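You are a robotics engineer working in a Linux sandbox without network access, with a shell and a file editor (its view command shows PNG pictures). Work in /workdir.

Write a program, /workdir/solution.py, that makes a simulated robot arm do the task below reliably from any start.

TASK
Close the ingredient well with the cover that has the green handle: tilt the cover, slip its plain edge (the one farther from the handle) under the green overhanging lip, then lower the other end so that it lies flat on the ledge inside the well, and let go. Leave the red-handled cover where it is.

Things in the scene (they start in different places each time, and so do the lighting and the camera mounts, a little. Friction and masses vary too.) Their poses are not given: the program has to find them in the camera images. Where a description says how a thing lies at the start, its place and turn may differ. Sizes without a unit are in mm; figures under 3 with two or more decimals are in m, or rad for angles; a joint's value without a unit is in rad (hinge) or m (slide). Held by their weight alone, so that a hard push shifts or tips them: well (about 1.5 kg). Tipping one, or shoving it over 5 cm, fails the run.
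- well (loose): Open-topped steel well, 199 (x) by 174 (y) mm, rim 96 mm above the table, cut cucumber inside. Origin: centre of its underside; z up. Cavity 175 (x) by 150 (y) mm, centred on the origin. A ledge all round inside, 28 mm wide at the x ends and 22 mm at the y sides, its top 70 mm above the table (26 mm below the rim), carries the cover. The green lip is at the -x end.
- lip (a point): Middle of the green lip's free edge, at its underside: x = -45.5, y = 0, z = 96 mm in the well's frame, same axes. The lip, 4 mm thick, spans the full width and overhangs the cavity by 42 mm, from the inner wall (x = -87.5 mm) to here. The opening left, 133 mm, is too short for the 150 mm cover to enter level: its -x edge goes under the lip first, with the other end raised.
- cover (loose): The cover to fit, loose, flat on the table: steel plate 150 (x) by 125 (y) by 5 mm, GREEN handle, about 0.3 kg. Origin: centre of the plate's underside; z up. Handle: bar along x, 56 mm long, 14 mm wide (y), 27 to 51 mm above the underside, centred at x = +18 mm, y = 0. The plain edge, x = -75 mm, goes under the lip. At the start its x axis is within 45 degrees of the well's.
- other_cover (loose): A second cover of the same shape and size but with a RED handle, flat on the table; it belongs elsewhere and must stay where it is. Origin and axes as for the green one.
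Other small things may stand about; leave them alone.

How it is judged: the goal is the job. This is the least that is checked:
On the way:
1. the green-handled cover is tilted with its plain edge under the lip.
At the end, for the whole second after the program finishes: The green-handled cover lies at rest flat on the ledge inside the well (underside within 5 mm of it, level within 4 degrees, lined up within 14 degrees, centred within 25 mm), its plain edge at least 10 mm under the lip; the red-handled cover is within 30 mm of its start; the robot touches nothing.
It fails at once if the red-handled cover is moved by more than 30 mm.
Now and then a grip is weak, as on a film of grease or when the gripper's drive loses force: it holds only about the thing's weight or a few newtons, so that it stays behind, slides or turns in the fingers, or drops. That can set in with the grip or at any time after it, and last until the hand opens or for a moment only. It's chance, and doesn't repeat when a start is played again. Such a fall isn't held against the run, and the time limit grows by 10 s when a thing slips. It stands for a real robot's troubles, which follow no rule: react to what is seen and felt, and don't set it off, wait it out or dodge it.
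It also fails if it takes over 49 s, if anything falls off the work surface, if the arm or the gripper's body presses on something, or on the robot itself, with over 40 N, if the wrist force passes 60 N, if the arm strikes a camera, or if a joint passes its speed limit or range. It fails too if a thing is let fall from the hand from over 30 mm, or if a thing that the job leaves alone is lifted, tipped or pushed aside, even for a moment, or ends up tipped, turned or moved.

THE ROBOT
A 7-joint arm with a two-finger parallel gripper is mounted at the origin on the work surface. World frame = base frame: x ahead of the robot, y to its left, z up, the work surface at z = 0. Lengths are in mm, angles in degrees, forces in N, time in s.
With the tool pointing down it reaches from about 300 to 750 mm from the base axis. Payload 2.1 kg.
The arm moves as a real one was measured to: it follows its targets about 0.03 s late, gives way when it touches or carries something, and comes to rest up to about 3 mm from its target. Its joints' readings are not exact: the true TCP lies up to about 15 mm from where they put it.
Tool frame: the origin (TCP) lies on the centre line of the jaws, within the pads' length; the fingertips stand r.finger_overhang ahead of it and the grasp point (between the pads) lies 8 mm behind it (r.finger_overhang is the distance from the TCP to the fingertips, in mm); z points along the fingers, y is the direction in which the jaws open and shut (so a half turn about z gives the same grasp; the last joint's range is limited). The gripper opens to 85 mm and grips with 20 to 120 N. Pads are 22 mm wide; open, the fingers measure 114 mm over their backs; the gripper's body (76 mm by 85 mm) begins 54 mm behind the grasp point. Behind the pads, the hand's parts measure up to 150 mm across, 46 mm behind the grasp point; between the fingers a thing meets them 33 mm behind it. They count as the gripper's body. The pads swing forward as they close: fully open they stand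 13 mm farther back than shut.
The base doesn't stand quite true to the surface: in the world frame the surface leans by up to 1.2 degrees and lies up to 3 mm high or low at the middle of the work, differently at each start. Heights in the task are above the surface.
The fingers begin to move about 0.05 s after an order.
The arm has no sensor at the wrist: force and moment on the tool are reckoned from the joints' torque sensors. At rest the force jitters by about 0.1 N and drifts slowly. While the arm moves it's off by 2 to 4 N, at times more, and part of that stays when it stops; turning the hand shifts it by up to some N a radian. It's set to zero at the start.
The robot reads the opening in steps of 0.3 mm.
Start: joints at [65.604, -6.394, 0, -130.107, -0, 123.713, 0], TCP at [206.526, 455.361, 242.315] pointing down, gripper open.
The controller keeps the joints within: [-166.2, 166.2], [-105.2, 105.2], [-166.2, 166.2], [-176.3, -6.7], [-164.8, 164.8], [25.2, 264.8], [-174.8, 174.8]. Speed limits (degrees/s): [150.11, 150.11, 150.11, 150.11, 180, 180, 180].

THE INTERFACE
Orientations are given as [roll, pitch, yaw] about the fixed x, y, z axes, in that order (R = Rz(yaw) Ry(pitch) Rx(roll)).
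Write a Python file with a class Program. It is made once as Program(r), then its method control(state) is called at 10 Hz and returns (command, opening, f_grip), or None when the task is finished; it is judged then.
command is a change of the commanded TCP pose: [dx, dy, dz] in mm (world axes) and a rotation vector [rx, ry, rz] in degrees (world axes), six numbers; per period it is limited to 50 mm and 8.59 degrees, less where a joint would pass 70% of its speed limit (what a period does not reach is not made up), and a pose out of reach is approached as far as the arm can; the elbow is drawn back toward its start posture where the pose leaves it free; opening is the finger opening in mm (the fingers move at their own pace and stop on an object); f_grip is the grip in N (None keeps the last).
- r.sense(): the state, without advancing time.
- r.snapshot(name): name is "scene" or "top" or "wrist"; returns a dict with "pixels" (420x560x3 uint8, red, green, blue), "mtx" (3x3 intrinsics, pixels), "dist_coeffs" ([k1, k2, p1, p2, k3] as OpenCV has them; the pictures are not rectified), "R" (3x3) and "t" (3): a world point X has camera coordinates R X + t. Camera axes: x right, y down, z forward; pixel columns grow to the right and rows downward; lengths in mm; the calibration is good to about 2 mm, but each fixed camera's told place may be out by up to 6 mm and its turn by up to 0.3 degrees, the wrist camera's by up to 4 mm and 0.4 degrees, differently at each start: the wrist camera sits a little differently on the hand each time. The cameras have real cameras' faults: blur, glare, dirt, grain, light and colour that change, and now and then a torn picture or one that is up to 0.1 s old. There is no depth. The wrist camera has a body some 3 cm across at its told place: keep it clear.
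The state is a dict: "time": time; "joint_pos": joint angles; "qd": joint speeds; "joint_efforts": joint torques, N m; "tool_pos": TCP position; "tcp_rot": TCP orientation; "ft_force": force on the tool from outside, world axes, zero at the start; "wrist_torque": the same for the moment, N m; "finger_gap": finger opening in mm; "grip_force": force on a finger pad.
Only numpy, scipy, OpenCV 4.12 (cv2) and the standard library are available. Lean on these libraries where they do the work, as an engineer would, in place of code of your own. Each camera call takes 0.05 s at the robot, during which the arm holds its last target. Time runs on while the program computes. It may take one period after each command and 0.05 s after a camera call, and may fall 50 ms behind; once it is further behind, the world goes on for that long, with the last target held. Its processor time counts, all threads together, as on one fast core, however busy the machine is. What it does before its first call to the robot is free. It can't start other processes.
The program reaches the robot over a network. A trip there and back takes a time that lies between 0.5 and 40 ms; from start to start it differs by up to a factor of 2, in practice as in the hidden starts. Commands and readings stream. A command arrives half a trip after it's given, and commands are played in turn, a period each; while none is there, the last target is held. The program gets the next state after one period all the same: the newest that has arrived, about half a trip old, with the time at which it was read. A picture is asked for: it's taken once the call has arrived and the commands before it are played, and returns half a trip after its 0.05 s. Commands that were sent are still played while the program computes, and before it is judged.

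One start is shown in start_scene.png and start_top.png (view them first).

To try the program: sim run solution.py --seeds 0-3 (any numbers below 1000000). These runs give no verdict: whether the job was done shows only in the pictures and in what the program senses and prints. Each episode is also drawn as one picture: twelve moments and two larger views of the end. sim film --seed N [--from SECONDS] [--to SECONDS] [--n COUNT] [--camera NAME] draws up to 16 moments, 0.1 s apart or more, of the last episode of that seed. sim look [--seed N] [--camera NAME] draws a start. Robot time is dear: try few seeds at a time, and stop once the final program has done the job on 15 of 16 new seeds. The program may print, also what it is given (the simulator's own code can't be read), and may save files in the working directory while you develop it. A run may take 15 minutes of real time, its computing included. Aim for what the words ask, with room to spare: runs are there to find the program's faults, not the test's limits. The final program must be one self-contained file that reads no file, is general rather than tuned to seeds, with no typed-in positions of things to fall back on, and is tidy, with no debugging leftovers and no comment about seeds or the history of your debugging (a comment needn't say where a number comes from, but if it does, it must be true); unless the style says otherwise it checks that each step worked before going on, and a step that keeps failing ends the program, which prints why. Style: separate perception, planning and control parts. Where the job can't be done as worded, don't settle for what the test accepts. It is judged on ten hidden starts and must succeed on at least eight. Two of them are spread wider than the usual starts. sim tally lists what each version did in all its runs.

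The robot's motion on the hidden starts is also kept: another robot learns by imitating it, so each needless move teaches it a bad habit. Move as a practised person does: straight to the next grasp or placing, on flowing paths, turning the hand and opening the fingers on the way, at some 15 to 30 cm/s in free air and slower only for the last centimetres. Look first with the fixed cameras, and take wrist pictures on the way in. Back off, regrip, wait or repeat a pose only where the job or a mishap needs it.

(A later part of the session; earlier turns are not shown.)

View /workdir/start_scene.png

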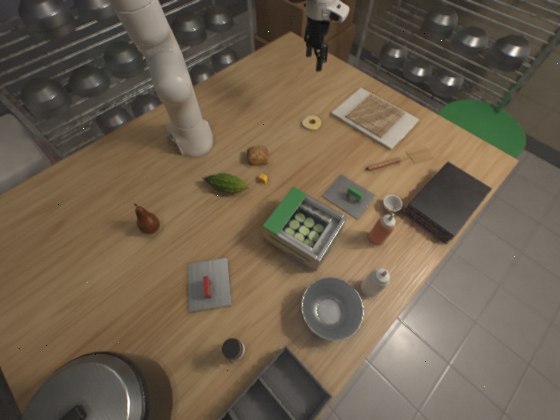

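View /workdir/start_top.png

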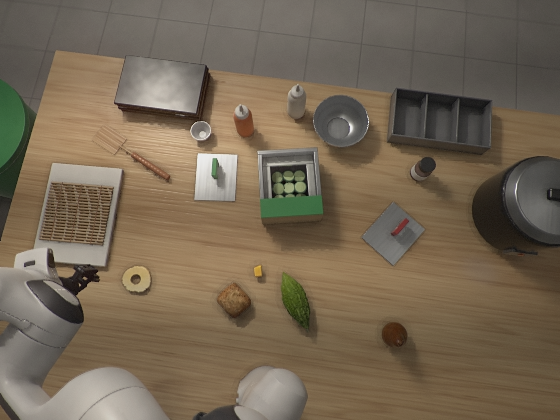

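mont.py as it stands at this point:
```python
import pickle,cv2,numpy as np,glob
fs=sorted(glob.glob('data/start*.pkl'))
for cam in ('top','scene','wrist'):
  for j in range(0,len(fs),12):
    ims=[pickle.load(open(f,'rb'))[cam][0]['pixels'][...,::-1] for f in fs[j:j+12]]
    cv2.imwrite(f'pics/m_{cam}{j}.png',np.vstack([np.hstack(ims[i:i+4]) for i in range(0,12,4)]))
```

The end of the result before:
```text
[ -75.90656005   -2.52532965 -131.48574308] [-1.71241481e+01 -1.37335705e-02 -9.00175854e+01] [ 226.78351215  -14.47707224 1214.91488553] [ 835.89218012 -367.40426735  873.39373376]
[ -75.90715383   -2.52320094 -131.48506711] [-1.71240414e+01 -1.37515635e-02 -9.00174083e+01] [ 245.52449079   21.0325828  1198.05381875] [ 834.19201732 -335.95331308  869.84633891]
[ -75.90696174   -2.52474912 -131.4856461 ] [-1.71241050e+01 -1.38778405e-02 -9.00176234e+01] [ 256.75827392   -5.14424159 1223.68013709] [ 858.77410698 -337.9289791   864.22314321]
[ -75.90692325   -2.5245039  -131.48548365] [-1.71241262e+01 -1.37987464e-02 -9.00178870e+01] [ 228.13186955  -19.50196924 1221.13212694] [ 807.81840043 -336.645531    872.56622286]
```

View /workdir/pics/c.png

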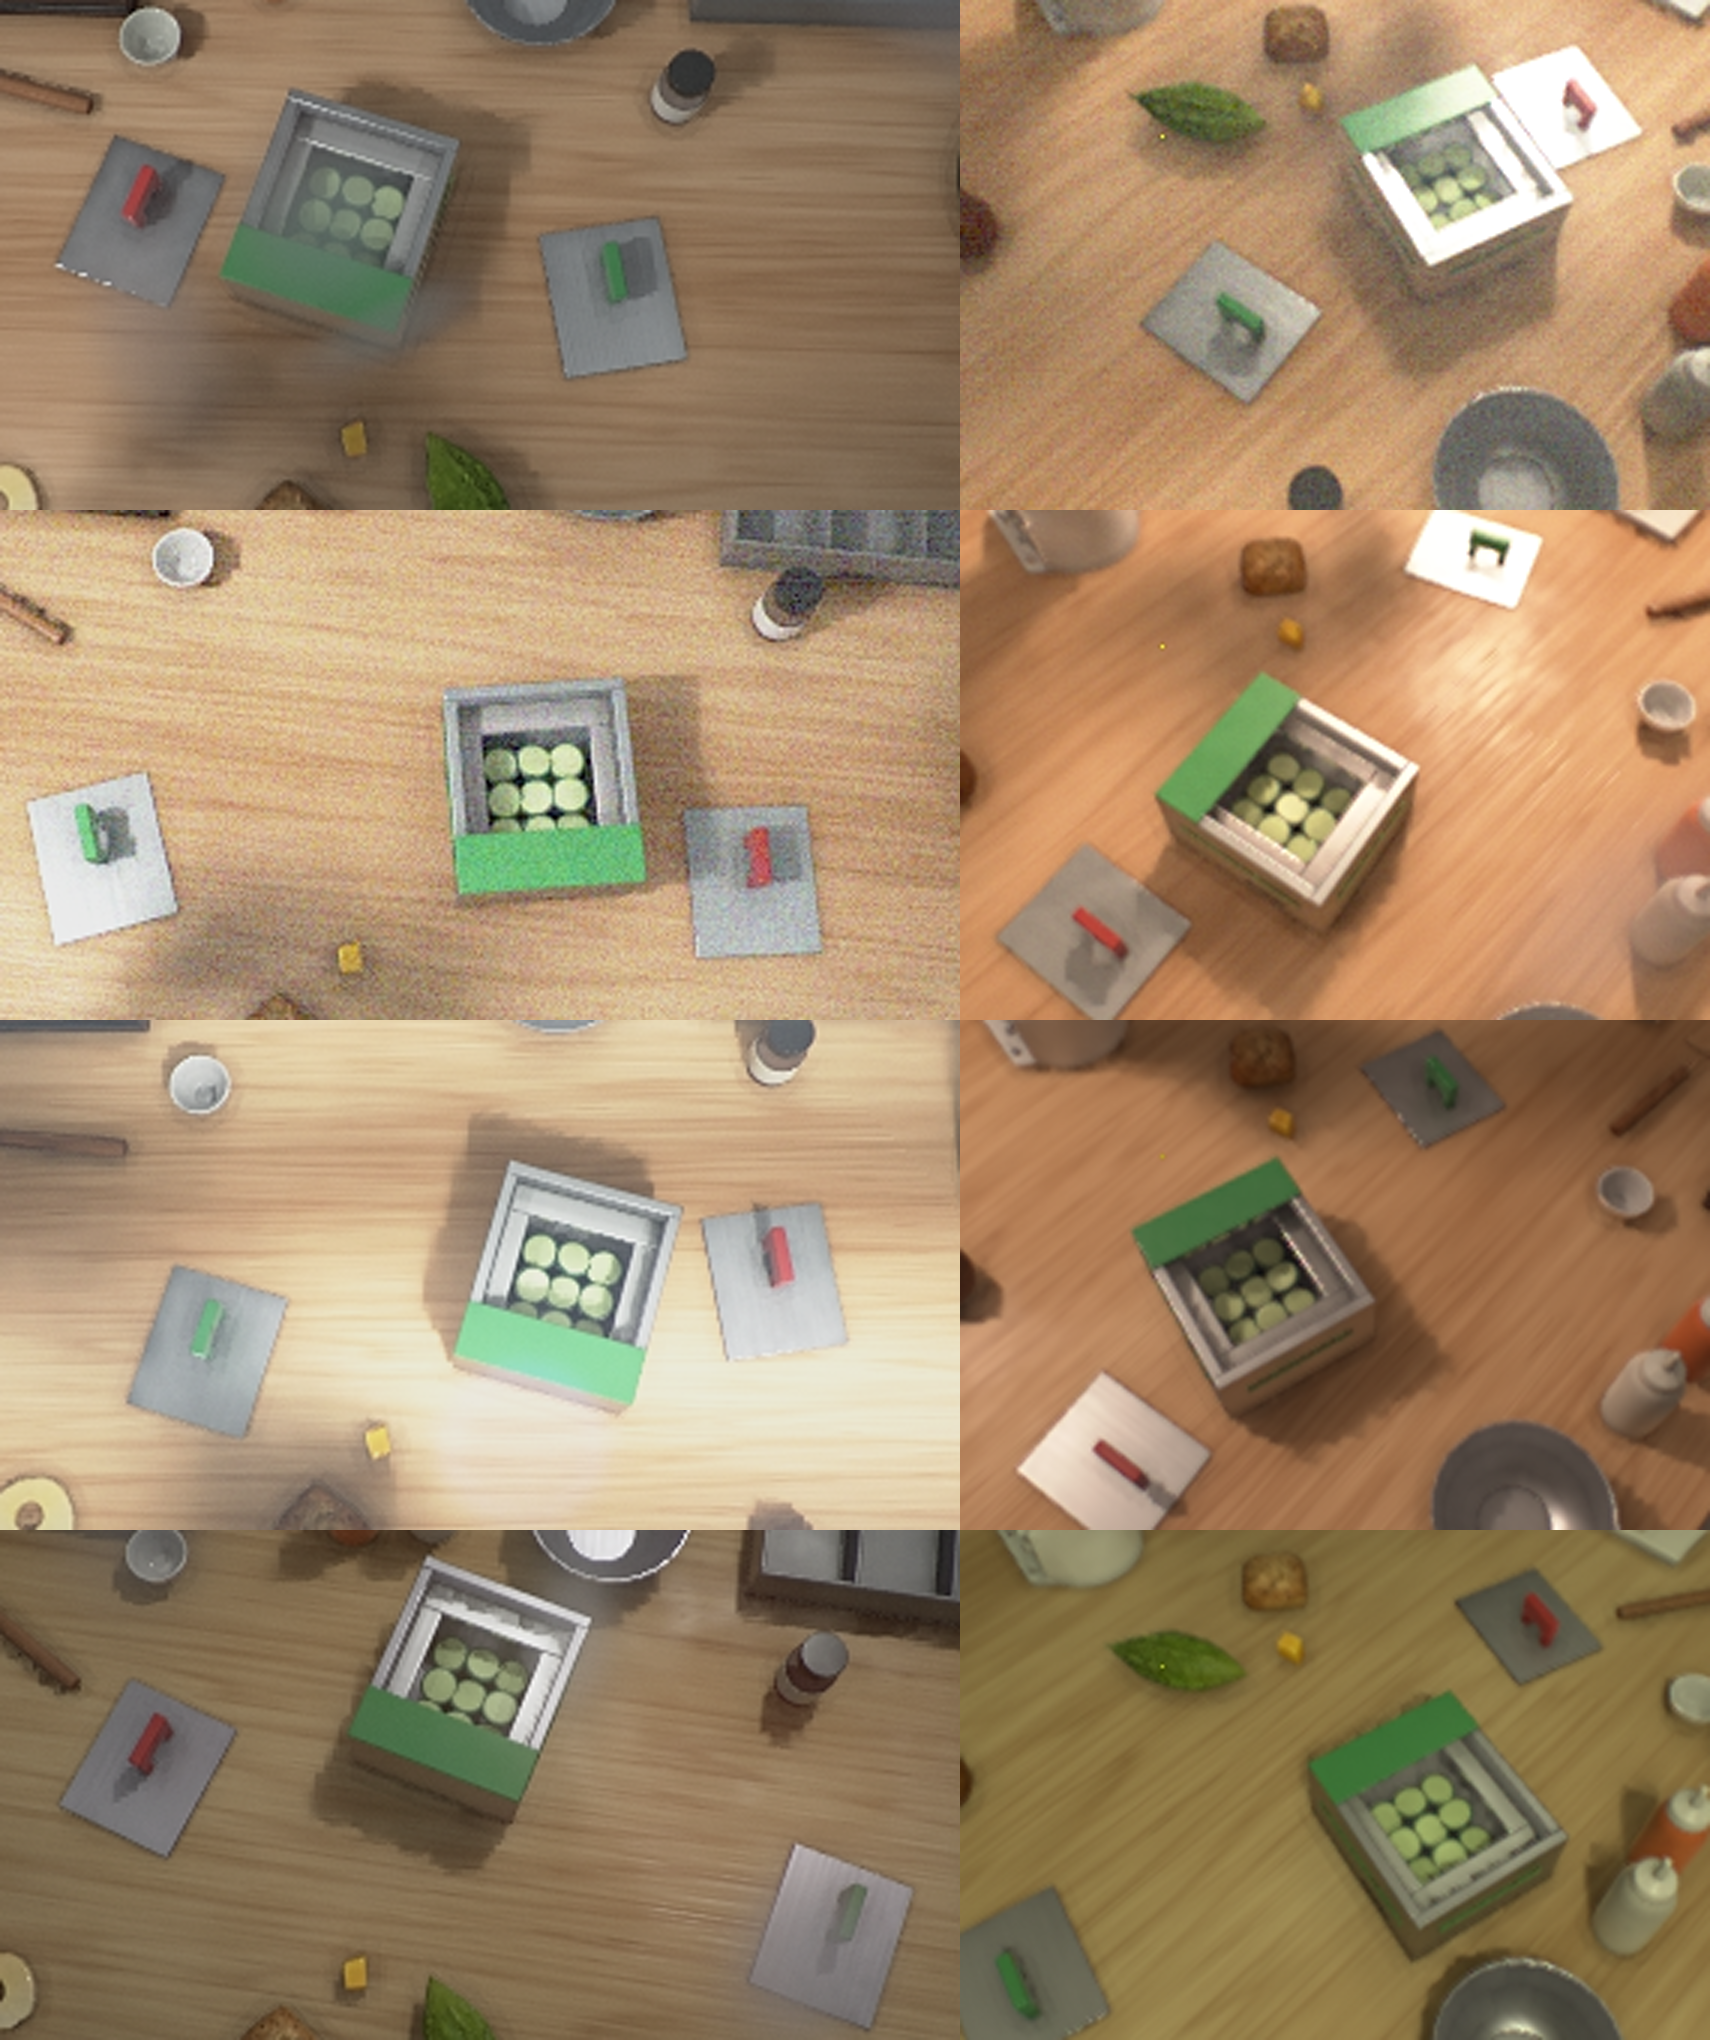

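```bash
cd /workdir; cat > p1.py <<'E'
"""Fit the green-handled cover into the ingredient well, under its overhanging lip.

Three parts: perception (box models fitted to colour edges), planning (key poses and
smooth paths through them) and control (the arm's servo and the task's steps).
Lengths are in mm, angles in radians unless named otherwise, poses are 4x4 matrices.
"""
from collections import namedtuple
from functools import cached_property
from itertools import product

import cv2
import numpy as np
from scipy.interpolate import PchipInterpolator
from scipy.spatial.transform import Rotation

cv2.setNumThreads(1)
DEG = np.pi / 180

# ======================================================================================
# Geometry
# ======================================================================================

# Boxes as (lower corner, upper corner), each in the frame of the thing it belongs to.
PLATE = np.array([[-75, -62.5, 0], [75, 62.5, 5.0]])
HANDLE = np.array([[-10, -7, 27], [46, 7, 51.0]])
WELL = np.array([[-99.5, -87, 0], [99.5, 87, 96.0]])
CAVITY = np.array([[-87.5, -75, 70], [87.5, 75, 96.0]])
LIP = np.array([[-99.5, -87, 96], [-45.5, 87, 100.0]])
LEDGE_Z = CAVITY[0, 2]


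def pose(xyz=(0, 0, 0), roll=0.0, pitch=0.0, yaw=0.0):
    T = np.eye(4)
    T[:3, :3] = Rotation.from_euler("xyz", [roll, pitch, yaw]).as_matrix()
    T[:3, 3] = xyz
    return T


def from_vector(v):
    """Pose(s) from [x, y, z, rotation vector]."""
    v = np.asarray(v, float)
    T = np.zeros(v.shape[:-1] + (4, 4))
    T[..., :3, :3] = Rotation.from_rotvec(v[..., 3:]).as_matrix()
    T[..., :3, 3] = v[..., :3]
    T[..., 3, 3] = 1
    return T


def to_vector(T):
    return np.concatenate([T[..., :3, 3], Rotation.from_matrix(T[..., :3, :3]).as_rotvec()], -1)


def difference(A, B):
    """The shift and the turn, in world axes, that take pose B to pose A."""
    return np.r_[A[:3, 3] - B[:3, 3], Rotation.from_matrix(A[:3, :3] @ B[:3, :3].T).as_rotvec()]


def moved(T, d):
    """Pose T after the shift and turn d, in world axes."""
    out = from_vector(d)
    out[:3, :3] = out[:3, :3] @ T[:3, :3]
    out[:3, 3] += T[:3, 3]
    return out


def raised(T, dz):
    return pose((0, 0, dz)) @ T


def apply(T, points):
    return points @ np.swapaxes(T[..., :3, :3], -1, -2) + T[..., None, :3, 3]


def yaw_of(T):
    return np.arctan2(T[1, 0], T[0, 0])


def tilt_of(T):
    return np.arccos(np.clip(T[2, 2], -1, 1))


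def corners(box, margin=0.0):
    return np.array(list(product(*zip(box[0] - margin, box[1] + margin))))


inv = np.linalg.inv
norm = np.linalg.norm

# ======================================================================================
# Perception
# ======================================================================================

Edge = namedtuple("Edge", "a b inside green")     # ends, a point on its inner side, cue
Fit = namedtuple("Fit", "pose support seen")      # share of the outline found; pieces in view


class View:
    """A rectified picture with its camera and the colour features that are searched."""

    _maps = {}

    def __init__(self, shot):
        self.K = np.asarray(shot["mtx"], float)
        self.from_world = np.eye(4)
        self.from_world[:3, :3], self.from_world[:3, 3] = shot["R"], shot["t"]
        self.pose = inv(self.from_world)
        self.height, self.width = shot["pixels"].shape[:2]
        key = self.K.tobytes()
        if key not in self._maps:
            self._maps[key] = cv2.initUndistortRectifyMap(
                self.K, np.asarray(shot["dist_coeffs"], float), None, self.K,
                (self.width, self.height), cv2.CV_16SC2)
        image = cv2.remap(cv2.medianBlur(shot["pixels"], 3), *self._maps[key], cv2.INTER_LINEAR,
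                          borderMode=cv2.BORDER_REPLICATE)
        log = cv2.log(cv2.GaussianBlur(image.astype(np.float32), (0, 0), 0.8) + 12)
        r, g, b = cv2.split(log)
        self.green = g - np.maximum(r, b)
        # Brightness counts for less than hue, so that shadows make weak edges.
        self.colour = cv2.merge([0.12 * (r + g + b), r - b, g - 0.5 * (r + b)])
        self.clear = np.zeros((self.height, self.width), np.uint8)
        self.clear[3:-3, 3:-3] = 1

    def project(self, points):
        c = points @ self.from_world[:3, :3].T + self.from_world[:3, 3]
        return c[..., :2] / np.maximum(c[..., 2:], 5) * np.diag(self.K)[:2] + self.K[:2, 2]

    def mask(self, *solids):
        """Where the picture is not hidden by the given convex solids (world points)."""
        clear = self.clear.copy()
        for solid in solids:
            cv2.fillConvexPoly(clear, cv2.convexHull(self.project(solid).astype(np.int32)), 0)
        return clear

    def plan_view(self, image, z, origin, step, size):
        """The image as it would be seen from straight above, for things at height z."""
        plane = np.array([[step, 0, origin[0]], [0, step, origin[1]], [0, 0, z], [0, 0, 1]])
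        return cv2.warpPerspective(image, self.K @ self.from_world[:3] @ plane, size,
                                   flags=cv2.INTER_LINEAR | cv2.WARP_INVERSE_MAP)

    @cached_property
    def edge_field(self):
        """Edge strength (saturating at 1) times the cosine and sine of twice its direction."""
        gx = cv2.Sobel(self.colour, -1, 1, 0, scale=1 / 8)
        gy = cv2.Sobel(self.colour, -1, 0, 1, scale=1 / 8)
        xx, yy, xy = (cv2.transform(p, np.ones((1, 3))) for p in (gx * gx, gy * gy, gx * gy))
        total = xx + yy + 0.035 ** 2
        return cv2.merge([(xx - yy) / total, 2 * xy / total])


def sample(image, uv, interpolation=cv2.INTER_LINEAR):
    """Values at the pixel positions uv (rows x columns x 2); zero outside the image."""
    return cv2.remap(image, uv.astype(np.float32), None, interpolation)


def silhouette(box, eye, green):
    """The edges of a box that bound it as seen from `eye`, given in the box's frame."""
    facing = np.array([eye < box[0], eye > box[1]])
    edges = []
    for along, i, j in product(range(3), (0, 1), (0, 1)):
        p, q = (along + 1) % 3, (along + 2) % 3
        if facing[i, p] != facing[j, q] and box[1, along] - box[0, along] > 10:
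            ends = box.copy()
            ends[:, p], ends[:, q] = box[i, p], box[j, q]
            edges.append(Edge(ends[0], ends[1], box.mean(0), green))
    return edges


def cover_edges(eye):
    handle = [e for e in silhouette(HANDLE, eye, True) if min(e.a[2], e.b[2]) > HANDLE[0, 2]
              or e.a[0] != e.b[0]]
    return silhouette(PLATE, eye, False) + handle


def well_edges(eye):
    """The lip's outline, and the outer and inner edges of the rim beyond it."""
    edges = silhouette(LIP, eye, True)
    for x, y, z in (WELL[1], CAVITY[1]):
        rim = np.array([[LIP[1, 0], -y, z], [x, -y, z], [x, y, z], [LIP[1, 0], y, z]])
        edges += [Edge(a, b, np.array([0, 0, z]), False) for a, b in zip(rim, rim[1:])]
    return edges


class Outline:
    """A model's edges, cut into short pieces, and the edge strength across each of them."""

    def __init__(self, view, model, T, clear, reach):
        edges = model(apply(inv(T), view.pose[None, :3, 3])[0])
        points, inside, green = [], [], []
        for e in edges:
            length = norm(np.subtract(*view.project(apply(T, np.array([e.a, e.b])))))
            n = int(np.clip(length / 9, 1, norm(e.b - e.a) / 11))
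            share = 0.04 + 0.92 * (np.arange(n)[:, None] + np.linspace(0.1, 0.9, 5)) / n
            points.append(e.a + share[..., None] * (e.b - e.a))
            inside += [e.inside] * n
            green += [e.green] * n
        points = np.concatenate(points)
        uv = view.project(apply(T, points))
        keep = sample(clear, uv, cv2.INTER_NEAREST).all(1)
        self.count = int(keep.sum())
        if not self.count:
            return
        points, uv, green = points[keep], uv[keep], np.array(green)[keep]
        normal = (uv[:, -1] - uv[:, 0]) @ np.array([[0, 1], [-1, 0]])
        normal /= norm(normal, axis=1, keepdims=True) + 1e-9
        outward = uv[:, 2] - view.project(apply(T, np.array(inside)[keep]))
        normal *= np.sign((normal * outward).sum(1, keepdims=True))

        # How far each piece moves along its normal, in pixels, as the pose changes.
        h = np.array([0.1] * 3 + [0.001] * 3)
        nudged = view.project(apply(T @ from_vector(np.diag(h)), points[:, 2]))
        self.jacobian = ((nudged - uv[:, 2]) * normal).sum(2).T / h

        self.reach = reach
        across = np.arange(-reach - 1, reach + 2)
        grid = uv[:, :, None] + across[:, None] * normal[:, None, None]
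        grid, shape = grid.reshape(self.count, -1, 2), (self.count, 5, len(across))
        colour = sample(view.colour, grid).reshape(shape + (3,)).mean(1)
        greens = sample(view.green, grid).reshape(shape).mean(1)
        free = sample(clear, grid, cv2.INTER_NEAREST).reshape(shape).all(1)
        step = np.where(green[:, None], np.maximum(greens[:, :-2] - greens[:, 2:], 0),
                        norm(colour[:, 2:] - colour[:, :-2], axis=2))
        self.step = step * (free[:, 2:] & free[:, :-2])

    def peaks(self, most=4):
        """Offsets of the strongest edges across each piece, and their weights (0 to 1)."""
        left, mid, right = self.step[:, :-2], self.step[:, 1:-1], self.step[:, 2:]
        height = np.where((mid > left) & (mid >= right), mid, 0)
        best = np.argsort(-height, axis=1)[:, :most]
        left, height, right = (np.take_along_axis(a, best, 1) for a in (left, height, right))
        fraction = 0.5 * (right - left) / np.maximum(2 * height - left - right, 1e-6)
        weight = height ** 2 / (height ** 2 + 0.04 ** 2) * np.sqrt(height / (height[:, :1] + 1e-6))
        return best + 1 - self.reach + np.clip(fraction, -0.5, 0.5), weight


def fit_edges(view, model, guess, spread, clear=None):
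    """Fit a model's pose to one picture, by RANSAC and then reweighted least squares.

    `spread` holds the standard deviations of the guess, in the model's own axes.
    """
    clear = view.clear if clear is None else clear
    rng = np.random.default_rng(0)
    stiffness = np.diag(1 / np.asarray(spread, float) ** 2)
    distance = norm(view.pose[:3, 3] - apply(guess, np.array([[0, 0, 50.0]]))[0])
    reach = int(np.clip(2.5 * max(spread[:3]) * view.K[0, 0] / distance, 6, 60))
    T = guess
    for stage in range(3):
        outline = Outline(view, model, T, clear, reach if stage == 0 else 6)
        if outline.count < 8:
            return Fit(guess, 0.0, outline.count)
        J, (offset, weight) = outline.jacobian, outline.peaks()
        rows, change = np.arange(outline.count), np.zeros(6)
        if stage == 0:
            odds = weight.ravel() ** 2 + 1e-9
            picks = rng.choice(odds.size, (500, 6), p=odds / odds.sum())
            A, b = J[picks // weight.shape[1]], offset.ravel()[picks]
            At = np.swapaxes(A, 1, 2)
            tries = np.linalg.solve(At @ A + 2 * stiffness, At @ b[..., None])[..., 0]
            miss = (tries @ J.T)[..., None] - offset
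            score = (weight / (1 + (miss / 2.5) ** 2)).max(2).sum(1)
            change = tries[np.argmax(score - 0.3 * (tries @ stiffness * tries).sum(1))]
        so_far = to_vector(inv(guess) @ T)
        for width in (3.0, 2.0, 1.5, 1.5):
            vote = weight / (1 + ((offset - (J @ change)[:, None]) / width) ** 2) ** 2
            match = vote.argmax(1)
            JtW = J.T * vote[rows, match]
            change = np.linalg.solve(JtW @ J + stiffness,
                                     JtW @ offset[rows, match] - stiffness @ so_far)
        T = T @ from_vector(change)
    return Fit(T, float(vote[rows, match].mean()), outline.count)


def spread(xy, z, tilt_deg, yaw_deg):
    return np.array([xy, xy, z, tilt_deg * DEG, tilt_deg * DEG, yaw_deg * DEG])


def mean_pose(poses, weights=None):
    return moved(poses[0], np.average([difference(T, poses[0]) for T in poses], 0, weights))


# The part of the work surface that the arm can reach, as a grid for plan views.
GRID_ORIGIN, GRID_STEP, GRID_SIZE = np.array([60.0, -760.0]), 4.0, (200, 380)


def strongest(response, count, apart):
    """World (x, y) of the highest local maxima of a plan-view response."""
    top = response == cv2.dilate(response, np.ones((apart, apart), np.uint8))
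    cells = np.argwhere(top)[np.argsort(-response[top])[:count]]
    return [(GRID_ORIGIN + GRID_STEP * c[::-1], tuple(c)) for c in cells]


def find_well(views):
    """The well's pose according to each fixed camera, found by its green lip; or None."""
    green = sum(v.plan_view(np.clip(v.green, 0, 0.35), LIP[1, 2], GRID_ORIGIN, GRID_STEP,
                            GRID_SIZE) for v in views)
    y, x = np.mgrid[-28:29, -28:29] * GRID_STEP
    half = (LIP[1] - LIP[0]) / 2
    yaws, responses = np.arange(-90, 90, 7.5) * DEG, []
    for yaw in yaws:
        beyond = np.maximum(abs(x * np.cos(yaw) + y * np.sin(yaw)) - half[0],
                            abs(y * np.cos(yaw) - x * np.sin(yaw)) - half[1])
        on, around = beyond < 0, (beyond > 4) & (beyond < 22)
        responses.append(cv2.filter2D(green, -1, on / on.sum() - around / around.sum()))
    responses = np.array(responses)
    best, best_support = None, 0.35
    for (xy, cell), turn in product(strongest(responses.max(0), 2, 21), (0, np.pi)):
        yaw = yaws[responses[:, cell[0], cell[1]].argmax()] + turn
        guess = pose((*xy, 0), yaw=yaw) @ pose((-LIP[:, 0].mean(), 0, 0))
        fits = [fit_edges(v, well_edges, guess, spread(8, 1.5, 0.3, 4)) for v in views]
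        support = np.mean([f.support for f in fits])
        if support > best_support:
            best, best_support = fits, support
    return best


def cover_likeness(view, poses, blur, clear):
    """For many poses at once: how well the plate's outline and the handle's colour match."""
    (x, y, z), share = PLATE[1], np.linspace(0.08, 0.92, 7)[:, None]
    rim = np.array([[-x, -y, z], [x, -y, z], [x, y, z], [-x, y, z]])
    points = np.concatenate([a + share * (b - a) for a, b in zip(rim, np.roll(rim, -1, 0))])
    uv = view.project(apply(poses, points))
    side = np.repeat(uv[:, 6::7] - uv[:, ::7], 7, axis=1) @ np.array([1, 1j])
    side = side ** 2 / (abs(side) ** 2 + 1e-9)
    field = sample(cv2.GaussianBlur(view.edge_field, (0, 0), blur) * clear[..., None], uv)
    edges = -(field[..., 0] * side.real + field[..., 1] * side.imag).mean(1) * max(1, 0.7 * blur)
    on = [[x, 0, 46] for x in (-4, 7, 18, 29, 40)]
    off = [[x, y, 40] for x in (0, 36) for y in (-30, 30)] + [[-45, 0, 5], [-45, 30, 5], [-45, -30, 5]]
    green = sample(cv2.GaussianBlur(np.clip(view.green, 0, 0.3), (0, 0), blur / 2) / 0.3,
                   view.project(apply(poses, np.array(on + off, float))))
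    return edges + 0.6 * (green[:, :len(on)].mean(1) - green[:, len(on):].mean(1))


def handle_greenness(view, cover):
    """How much greener the handle is than the plate; below zero for the red handle."""
    points = np.array([[[x, 0, 46] for x in (0, 9, 18, 27, 36)],
                       [[-50, y, 5] for y in (-40, -20, 0, 20, 40)]], float)
    on, off = np.median(sample(view.green, view.project(apply(cover, points))), axis=1)
    return on - off


def find_cover(views, well):
    """The green-handled cover lying on the table, according to each fixed camera; or None."""
    centre, tries = HANDLE.mean(0), []
    for view in views:
        green = view.plan_view(np.clip(view.green, -0.05, 0.35), centre[2] + 5, GRID_ORIGIN,
                               GRID_STEP, GRID_SIZE)
        blobs = cv2.GaussianBlur(green, (0, 0), 2) - 1.5 * cv2.GaussianBlur(green, (0, 0), 6)
        for xy, _ in strongest(blobs, 12, 11):
            if (abs(apply(inv(well), np.array([[*xy, 0]]))[0, :2]) > WELL[1, :2] + 30).any():
                yaws = yaw_of(well) + np.arange(-60, 61, 6) * DEG
                grid = np.array([[xy[0] + dx, xy[1] + dy, 0, 0, 0, yaw] for yaw in yaws
                                 for dx in range(-12, 13, 6) for dy in range(-12, 13, 6)])
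                poses = from_vector(grid) @ pose((-centre[0], 0, 0))
                likeness = cover_likeness(view, poses, 1.5, view.clear)
                tries.append((likeness.max(), poses[likeness.argmax()]))
    best, best_score = None, 0.55
    for _, guess in sorted(tries, key=lambda t: -t[0])[:3]:
        fits = [fit_edges(v, cover_edges, guess, spread(9, 1.5, 0.3, 4)) for v in views]
        greenness = np.mean([handle_greenness(v, f.pose) for v, f in zip(views, fits)])
        score = np.mean([f.support for f in fits]) + min(greenness, 0.3)
        if greenness > 0.05 and score > best_score:
            best, best_score = fits, score
    return best
E
cat > t1.py <<'E'
import pickle,glob,time,sys
from p1 import *
def draw(img,v,model,T,col,k=1):
    for e in model(apply(inv(T), v.pose[None,:3,3])[0]):
        a,b=(v.project(apply(T,np.array([e.a,e.b])))+.5)*k-.5
        cv2.line(img,tuple(int(x*16) for x in a),tuple(int(x*16) for x in b),col,1,cv2.LINE_AA,4)
np.set_printoptions(precision=1,suppress=True,linewidth=200)
if __name__=='__main__':
  out=[]
  for i,f in enumerate(sorted(glob.glob('data/start*.pkl'))):
   for k in (0,1):
    d=pickle.load(open(f,'rb')); t=time.process_time()
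    vs=[View(d[n][k]) for n in ('top','scene')]
    w=find_well(vs); t1=time.process_time()-t
    c=find_cover(vs,w[0].pose); t2=time.process_time()-t
    s=lambda F:'%s %5.1f d%s %4.1f sup %.2f %.2f'%(F[0].pose[:3,3],yaw_of(F[0].pose)/DEG,F[1].pose[:3,3]-F[0].pose[:3,3],(yaw_of(F[1].pose)-yaw_of(F[0].pose))/DEG,F[0].support,F[1].support) if F else None
    print(i,'%.2f %.2f'%(t1,t2),s(w),'|',s(c), c and np.array([handle_greenness(v,x.pose)*10 for v,x in zip(vs,c)]))
E
OMP_NUM_THREADS=1 OPENBLAS_NUM_THREADS=1 python3 t1.py
```

```text
0 0.93 1.48 [538.8  84.1   0.3] -16.9 d[-4.1  2.2  0.2] -0.3 sup 0.63 0.51 | [ 476.8 -186.5   -0.1]  10.5 d[-2.3  1.8  0.1]  0.7 sup 0.93 0.87 [4.  3.9]
0 0.80 1.19 [538.8  84.1   0.3] -16.9 d[-4.2  2.4  0.2] -0.2 sup 0.64 0.52 | [ 476.7 -186.5   -0.1]  10.5 d[-2.5  2.   0.1]  0.7 sup 0.94 0.87 [4.1 3.8]
1 0.85 1.19 [621.7  73.3  -0.4]  15.3 d[10.7 -8.6 -0. ]  0.0 sup 0.71 0.69 | [ 466.7 -429.8   -0.2]  -3.7 d[ 9.  -7.5  0.1] -0.2 sup 0.87 0.89 [3.6 4.2]
1 0.79 1.15 [621.7  73.3  -0.4]  15.3 d[10.7 -8.6  0. ]  0.0 sup 0.72 0.69 | [ 466.8 -429.7   -0.2]  -3.7 d[ 8.9 -7.6  0.1] -0.2 sup 0.88 0.89 [3.6 4.2]
2 0.61 0.83 [683.5  92.7  -0.4] -14.7 d[-0.2  1.5  0.7] -0.1 sup 0.62 0.65 | [ 613.9 -302.9   -0.1] -14.9 d[-1.4 -0.9  0.4]  0.1 sup 0.91 0.85 [4.1 4.7]
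2 0.62 0.82 [683.4  92.7  -0.4] -14.7 d[-0.1  1.6  0.7] -0.1 sup 0.63 0.65 | [ 613.9 -302.9   -0.1] -14.9 d[-1.4 -0.9  0.4]  0.1 sup 0.91 0.85 [4.1 4.6]
3 0.61 0.82 [558.6 -98.3   0. ]   2.6 d[ 1.7  2.1 -0.4]  0.1 sup 0.79 0.71 | [ 532.1 -381.1   -0. ] -15.7 d[ 1.3  4.4 -0.4]  0.2 sup 0.94 0.83 [4.4 5.2]
3 0.61 0.84 [558.7 -98.3   0. ]   2.6 d[ 1.7  2.1 -0.4]  0.1 sup 0.79 0.71 | [ 532.  -381.2   -0. ] -15.7 d[ 1.5  4.4 -0.4]  0.2 sup 0.94 0.83 [4.4 5.2]
4 0.63 0.85 [507.5  34.8  -0. ]  11.9 d[-6.2  1.9  0.2]  0.2 sup 0.74 0.68 | [379.9 383.2   0.2]   4.3 d[-10.2   5.2   0.1]  0.9 sup 0.84 0.87 [2.4 2.8]
4 0.60 0.82 [507.4  34.8  -0. ]  11.8 d[-6.1  1.9  0.3]  0.2 sup 0.74 0.68 | [379.9 383.2   0.2]   4.2 d[-10.2   5.2   0.1]  0.9 sup 0.83 0.87 [2.4 2.8]
5 0.59 0.81 [518.4 -55.6  -0.1]  -7.6 d[ 4.  -2.6  0.3]  0.6 sup 0.72 0.74 | [355.3 255.8  -0. ] -21.0 d[-3.4 -0.   0.2]  0.8 sup 0.90 0.85 [3.6 2.6]
5 0.60 0.79 [518.5 -55.6  -0.1]  -7.6 d[ 4.1 -2.7  0.3]  0.5 sup 0.72 0.73 | [355.3 255.8  -0. ] -21.0 d[-3.3 -0.2  0.2]  0.9 sup 0.91 0.84 [3.6 2.7]
6 0.59 0.80 [643.1 -46.4  -0.3]   9.7 d[ 8.9 -1.1 -0.1]  0.1 sup 0.74 0.68 | [505.6 347.2  -0.1]  -6.3 d[ 8.9 -4.3 -0.2]  0.2 sup 0.95 0.88 [4.4 4.5]
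6 0.59 0.80 [643.1 -46.3  -0.3]   9.7 d[ 8.9 -1.2 -0.1]  0.1 sup 0.74 0.68 | [505.5 347.2  -0.1]  -6.3 d[ 9.1 -4.4 -0.2]  0.2 sup 0.95 0.88 [4.4 4.5]
7 0.61 0.82 [628.5 -45.7   0.2]  -9.2 d[-1.9  2.3  0.3] -0.3 sup 0.78 0.73 | [ 434.8 -338.5   -0.2]  14.7 d[-0.6  2.  -0.1] -0.0 sup 0.90 0.88 [4.  5.3]
7 0.64 0.86 [628.5 -45.7   0.2]  -9.2 d[-1.9  2.3  0.3] -0.3 sup 0.78 0.74 | [ 434.9 -338.6   -0.2]  14.8 d[-0.7  2.1 -0.1] -0.1 sup 0.91 0.88 [4.1 5.3]
8 0.64 0.90 [490.7  78.3  -0.1]  -3.8 d[-2.1  0.9  0.3] -0.3 sup 0.68 0.64 | [516.7 322.6  -0. ]  -7.9 d[-2.4  2.7  0. ] -0.5 sup 0.89 0.89 [4.4 4.9]
8 0.61 0.85 [490.7  78.1  -0.1]  -4.0 d[-1.9  0.7  0.3] -0.1 sup 0.68 0.64 | [516.9 322.6  -0. ]  -7.8 d[-2.9  2.7  0. ] -0.7 sup 0.91 0.90 [3.8 4.8]
9 0.61 0.82 [505.3 -91.5   0.2]  10.0 d[-6.5 -1.8  0.4] -0.1 sup 0.71 0.73 | [403.8 334.9  -0.1]  21.1 d[-8.2  1.4  0.5]  0.0 sup 0.88 0.72 [3.5 0.5]
9 0.65 0.85 [505.6 -91.4   0.2]  10.0 d[-6.7 -1.9  0.4] -0.1 sup 0.73 0.73 | [404.  334.8  -0.1]  21.1 d[-8.4  1.6  0.5] -0.0 sup 0.91 0.71 [2.9 0.5]
10 0.62 0.87 [546.1   7.4  -0.3] -12.2 d[5.9 2.1 1. ] -0.4 sup 0.70 0.65 | [ 378.8 -361.7   -0.2]  15.9 d[5.2 1.6 0.1]  0.0 sup 0.86 0.89 [3.8 3.7]
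10 0.66 0.88 [546.1   7.4  -0.3] -12.2 d[5.9 2.1 1. ] -0.4 sup 0.69 0.65 | [ 378.7 -361.7   -0.2]  16.0 d[5.2 1.5 0.1] -0.1 sup 0.91 0.89 [3.6 3.8]
11 0.61 0.84 [ 463.5 -113.6   -0.2] -16.3 d[ 6.3 -8.2 -0.2]  0.2 sup 0.71 0.71 | [411.1 246.1  -0.1] -16.8 d[ 5.5 -8.8 -0.3] -0.1 sup 0.89 0.83 [2.7 4.7]
11 0.63 0.83 [ 463.5 -113.7   -0.1] -16.3 d[ 6.3 -8.2 -0.2]  0.2 sup 0.73 0.71 | [411.  245.9  -0.1] -16.8 d[ 5.6 -8.7 -0.4] -0.0 sup 0.91 0.84 [2.7 4.6]
12 0.61 0.84 [638.8 -73.9   0.2] -10.5 d[ 2.5 -6.4 -0.5]  0.3 sup 0.69 0.70 | [418.7 275.2  -0. ]  20.5 d[  7.8 -11.4  -0. ]  0.0 sup 0.93 0.81 [3.3 4.3]
12 0.62 0.88 [638.9 -73.9   0.2] -10.5 d[ 2.5 -6.4 -0.4]  0.3 sup 0.69 0.70 | [418.6 275.3  -0.1]  20.5 d[  7.2 -10.7  -0.4]  0.0 sup 0.93 0.81 [3.3 4.2]
13 0.73 1.00 [473.1 150.2   0.4]  -8.3 d[-5.4 -7.8 -0.2] -0.2 sup 0.68 0.64 | [ 417.5 -214.2   -0. ] -22.7 d[-7.6 -5.2  0.1]  0.2 sup 0.93 0.91 [3.3 4.4]
13 0.59 0.79 [473.1 150.3   0.4]  -8.4 d[-5.4 -7.8 -0.2] -0.2 sup 0.67 0.64 | [ 417.5 -214.    -0. ] -22.6 d[-7.6 -5.2  0. ]  0.1 sup 0.93 0.91 [3.  4.3]
14 0.65 0.93 [584.4  -5.9  -0. ] -15.7 d[ 1.  -2.8 -0.2]  0.0 sup 0.85 0.72 | [403.9 227.1  -0. ]  -7.4 d[ 0.6 -0.5 -0.2] -0.5 sup 0.94 0.89 [3.3 4.7]
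14 0.73 1.03 [584.4  -5.9  -0. ] -15.7 d[ 1.  -2.8 -0.2] -0.0 sup 0.85 0.72 | [403.9 227.1  -0. ]  -7.4 d[ 0.5 -0.5 -0.2] -0.5 sup 0.94 0.89 [3.3 4.8]
15 0.63 0.88 [644.   48.7   0.3]  12.5 d[-3.1 -0.9 -0.1] -0.2 sup 0.79 0.67 | [451.8 373.6  -0.2]  10.3 d[-1.3  0.8  0.1]  0.5 sup 0.90 0.86 [3.9 5.5]
15 0.60 0.81 [644.   48.7   0.3]  12.5 d[-3.  -0.7 -0.1] -0.1 sup 0.80 0.67 | [451.8 373.7  -0.2]   9.8 d[-1.4  1.1  0.1] -0.7 sup 0.90 0.84 [3.9 5.8]
16 0.61 0.82 [611.7 -43.1  -0.1]  -5.3 d[ 7.8  5.7 -0. ] -0.2 sup 0.79 0.71 | [ 361.6 -369.1    0.1]  16.4 d[ 7.3 11.1 -0.4] -0.1 sup 0.84 0.89 [2.3 3.3]
16 0.59 0.78 [611.7 -43.2  -0.1]  -5.2 d[ 7.8  5.7 -0. ] -0.3 sup 0.79 0.71 | [ 361.5 -369.     0.1]  16.5 d[ 7.5 11.  -0.4] -0.1 sup 0.81 0.90 [2.1 3.3]
17 0.61 0.81 [555.3   5.1  -0.1]  -4.4 d[ 9.  -3.   0.2]  0.2 sup 0.72 0.69 | [441.  249.9  -0. ]   4.6 d[ 6.4 -1.4  0.4] -0.4 sup 0.92 0.65 [4.2 1.5]
17 0.59 0.81 [555.3   5.1  -0.1]  -4.4 d[ 9.  -3.   0.2]  0.2 sup 0.71 0.69 | [441.  249.9  -0. ]   4.6 d[ 6.4 -1.3  0.4] -0.4 sup 0.92 0.64 [4.1 1.4]
18 0.63 0.85 [506.1  70.9  -0. ] -14.3 d[ 3.7  0.6 -0.1]  0.0 sup 0.68 0.62 | [487.3 340.7  -0.2]   3.4 d[3.  2.4 0. ]  0.2 sup 0.87 0.89 [4.1 5. ]
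18 0.62 0.85 [506.1  70.9   0. ] -14.3 d[ 3.7  0.5 -0.1]  0.0 sup 0.67 0.62 | [487.3 340.7  -0.1]   3.4 d[3.3 2.2 0.1]  0.4 sup 0.86 0.89 [4.1 5. ]
19 0.77 1.00 [619.8 132.4   0.2] -15.2 d[-7.7 -3.6  0. ]  0.2 sup 0.83 0.67 | [462.4 367.3  -0. ]   2.0 d[-9.7 -0.2  0. ]  0.5 sup 0.89 0.88 [3.3 4.1]
19 0.61 0.89 [619.8 132.4   0.2] -15.2 d[-7.8 -3.6  0. ]  0.1 sup 0.83 0.67 | [462.5 367.3  -0.1]   2.0 d[-9.9 -0.4  0. ]  0.4 sup 0.90 0.88 [3.3 4.2]
20 0.67 0.85 [582.6 -66.6   0.5]   0.9 d[-0.8  1.  -0.4] -0.4 sup 0.67 0.73 | [512.7 342.1  -0.1]  22.7 d[ 4.3 -0.7 -0.1]  0.5 sup 0.93 0.78 [4.2 5.2]
20 0.63 0.84 [582.6 -66.5   0.5]   0.9 d[-0.8  0.9 -0.5] -0.3 sup 0.66 0.73 | [512.8 342.1  -0.1]  22.8 d[ 4.3 -0.7 -0.1]  0.4 sup 0.94 0.78 [4.1 5.3]
21 0.66 0.95 [623.   36.1   0.2] -14.0 d[-6.7 -4.3  0.1] -0.4 sup 0.83 0.60 | [510.1 313.    0. ] -18.1 d[-8.2 -4.8 -0.1] -0.5 sup 0.87 0.88 [3.1 3.3]
21 0.81 1.06 [623.   36.1   0.2] -14.0 d[-6.6 -4.4  0.1] -0.4 sup 0.83 0.60 | [510.1 313.    0. ] -18.2 d[-8.2 -4.7 -0.1] -0.5 sup 0.86 0.88 [3.1 3.4]
22 0.65 0.89 [538.3   7.   -0.2]   5.2 d[1.3 1.4 0.3] -0.3 sup 0.83 0.67 | [448.  233.7  -0.1]  15.4 d[-0.5  1.8 -0.1]  0.2 sup 0.88 0.82 [3.5 3.7]
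22 0.70 0.96 [538.3   7.   -0.2]   5.2 d[1.3 1.4 0.3] -0.3 sup 0.83 0.67 | [447.9 233.7  -0.1]  15.4 d[-0.5  1.8 -0.1]  0.2 sup 0.88 0.82 [3.4 3.7]
23 0.60 0.85 [616.1  -1.4   0.2] -13.5 d[-4.4  5.3  0.1]  0.0 sup 0.79 0.70 | [ 435.3 -392.7   -0. ] -13.3 d[-4.9  4.7 -0.1]  0.1 sup 0.80 0.91 [1.  5.3]
23 0.61 0.85 [616.1  -1.4   0.2] -13.5 d[-4.4  5.3  0.1]  0.0 sup 0.80 0.70 | [ 435.3 -392.7   -0. ] -13.3 d[-4.8  4.7 -0. ]  0.1 sup 0.81 0.91 [1.  5.2]
```

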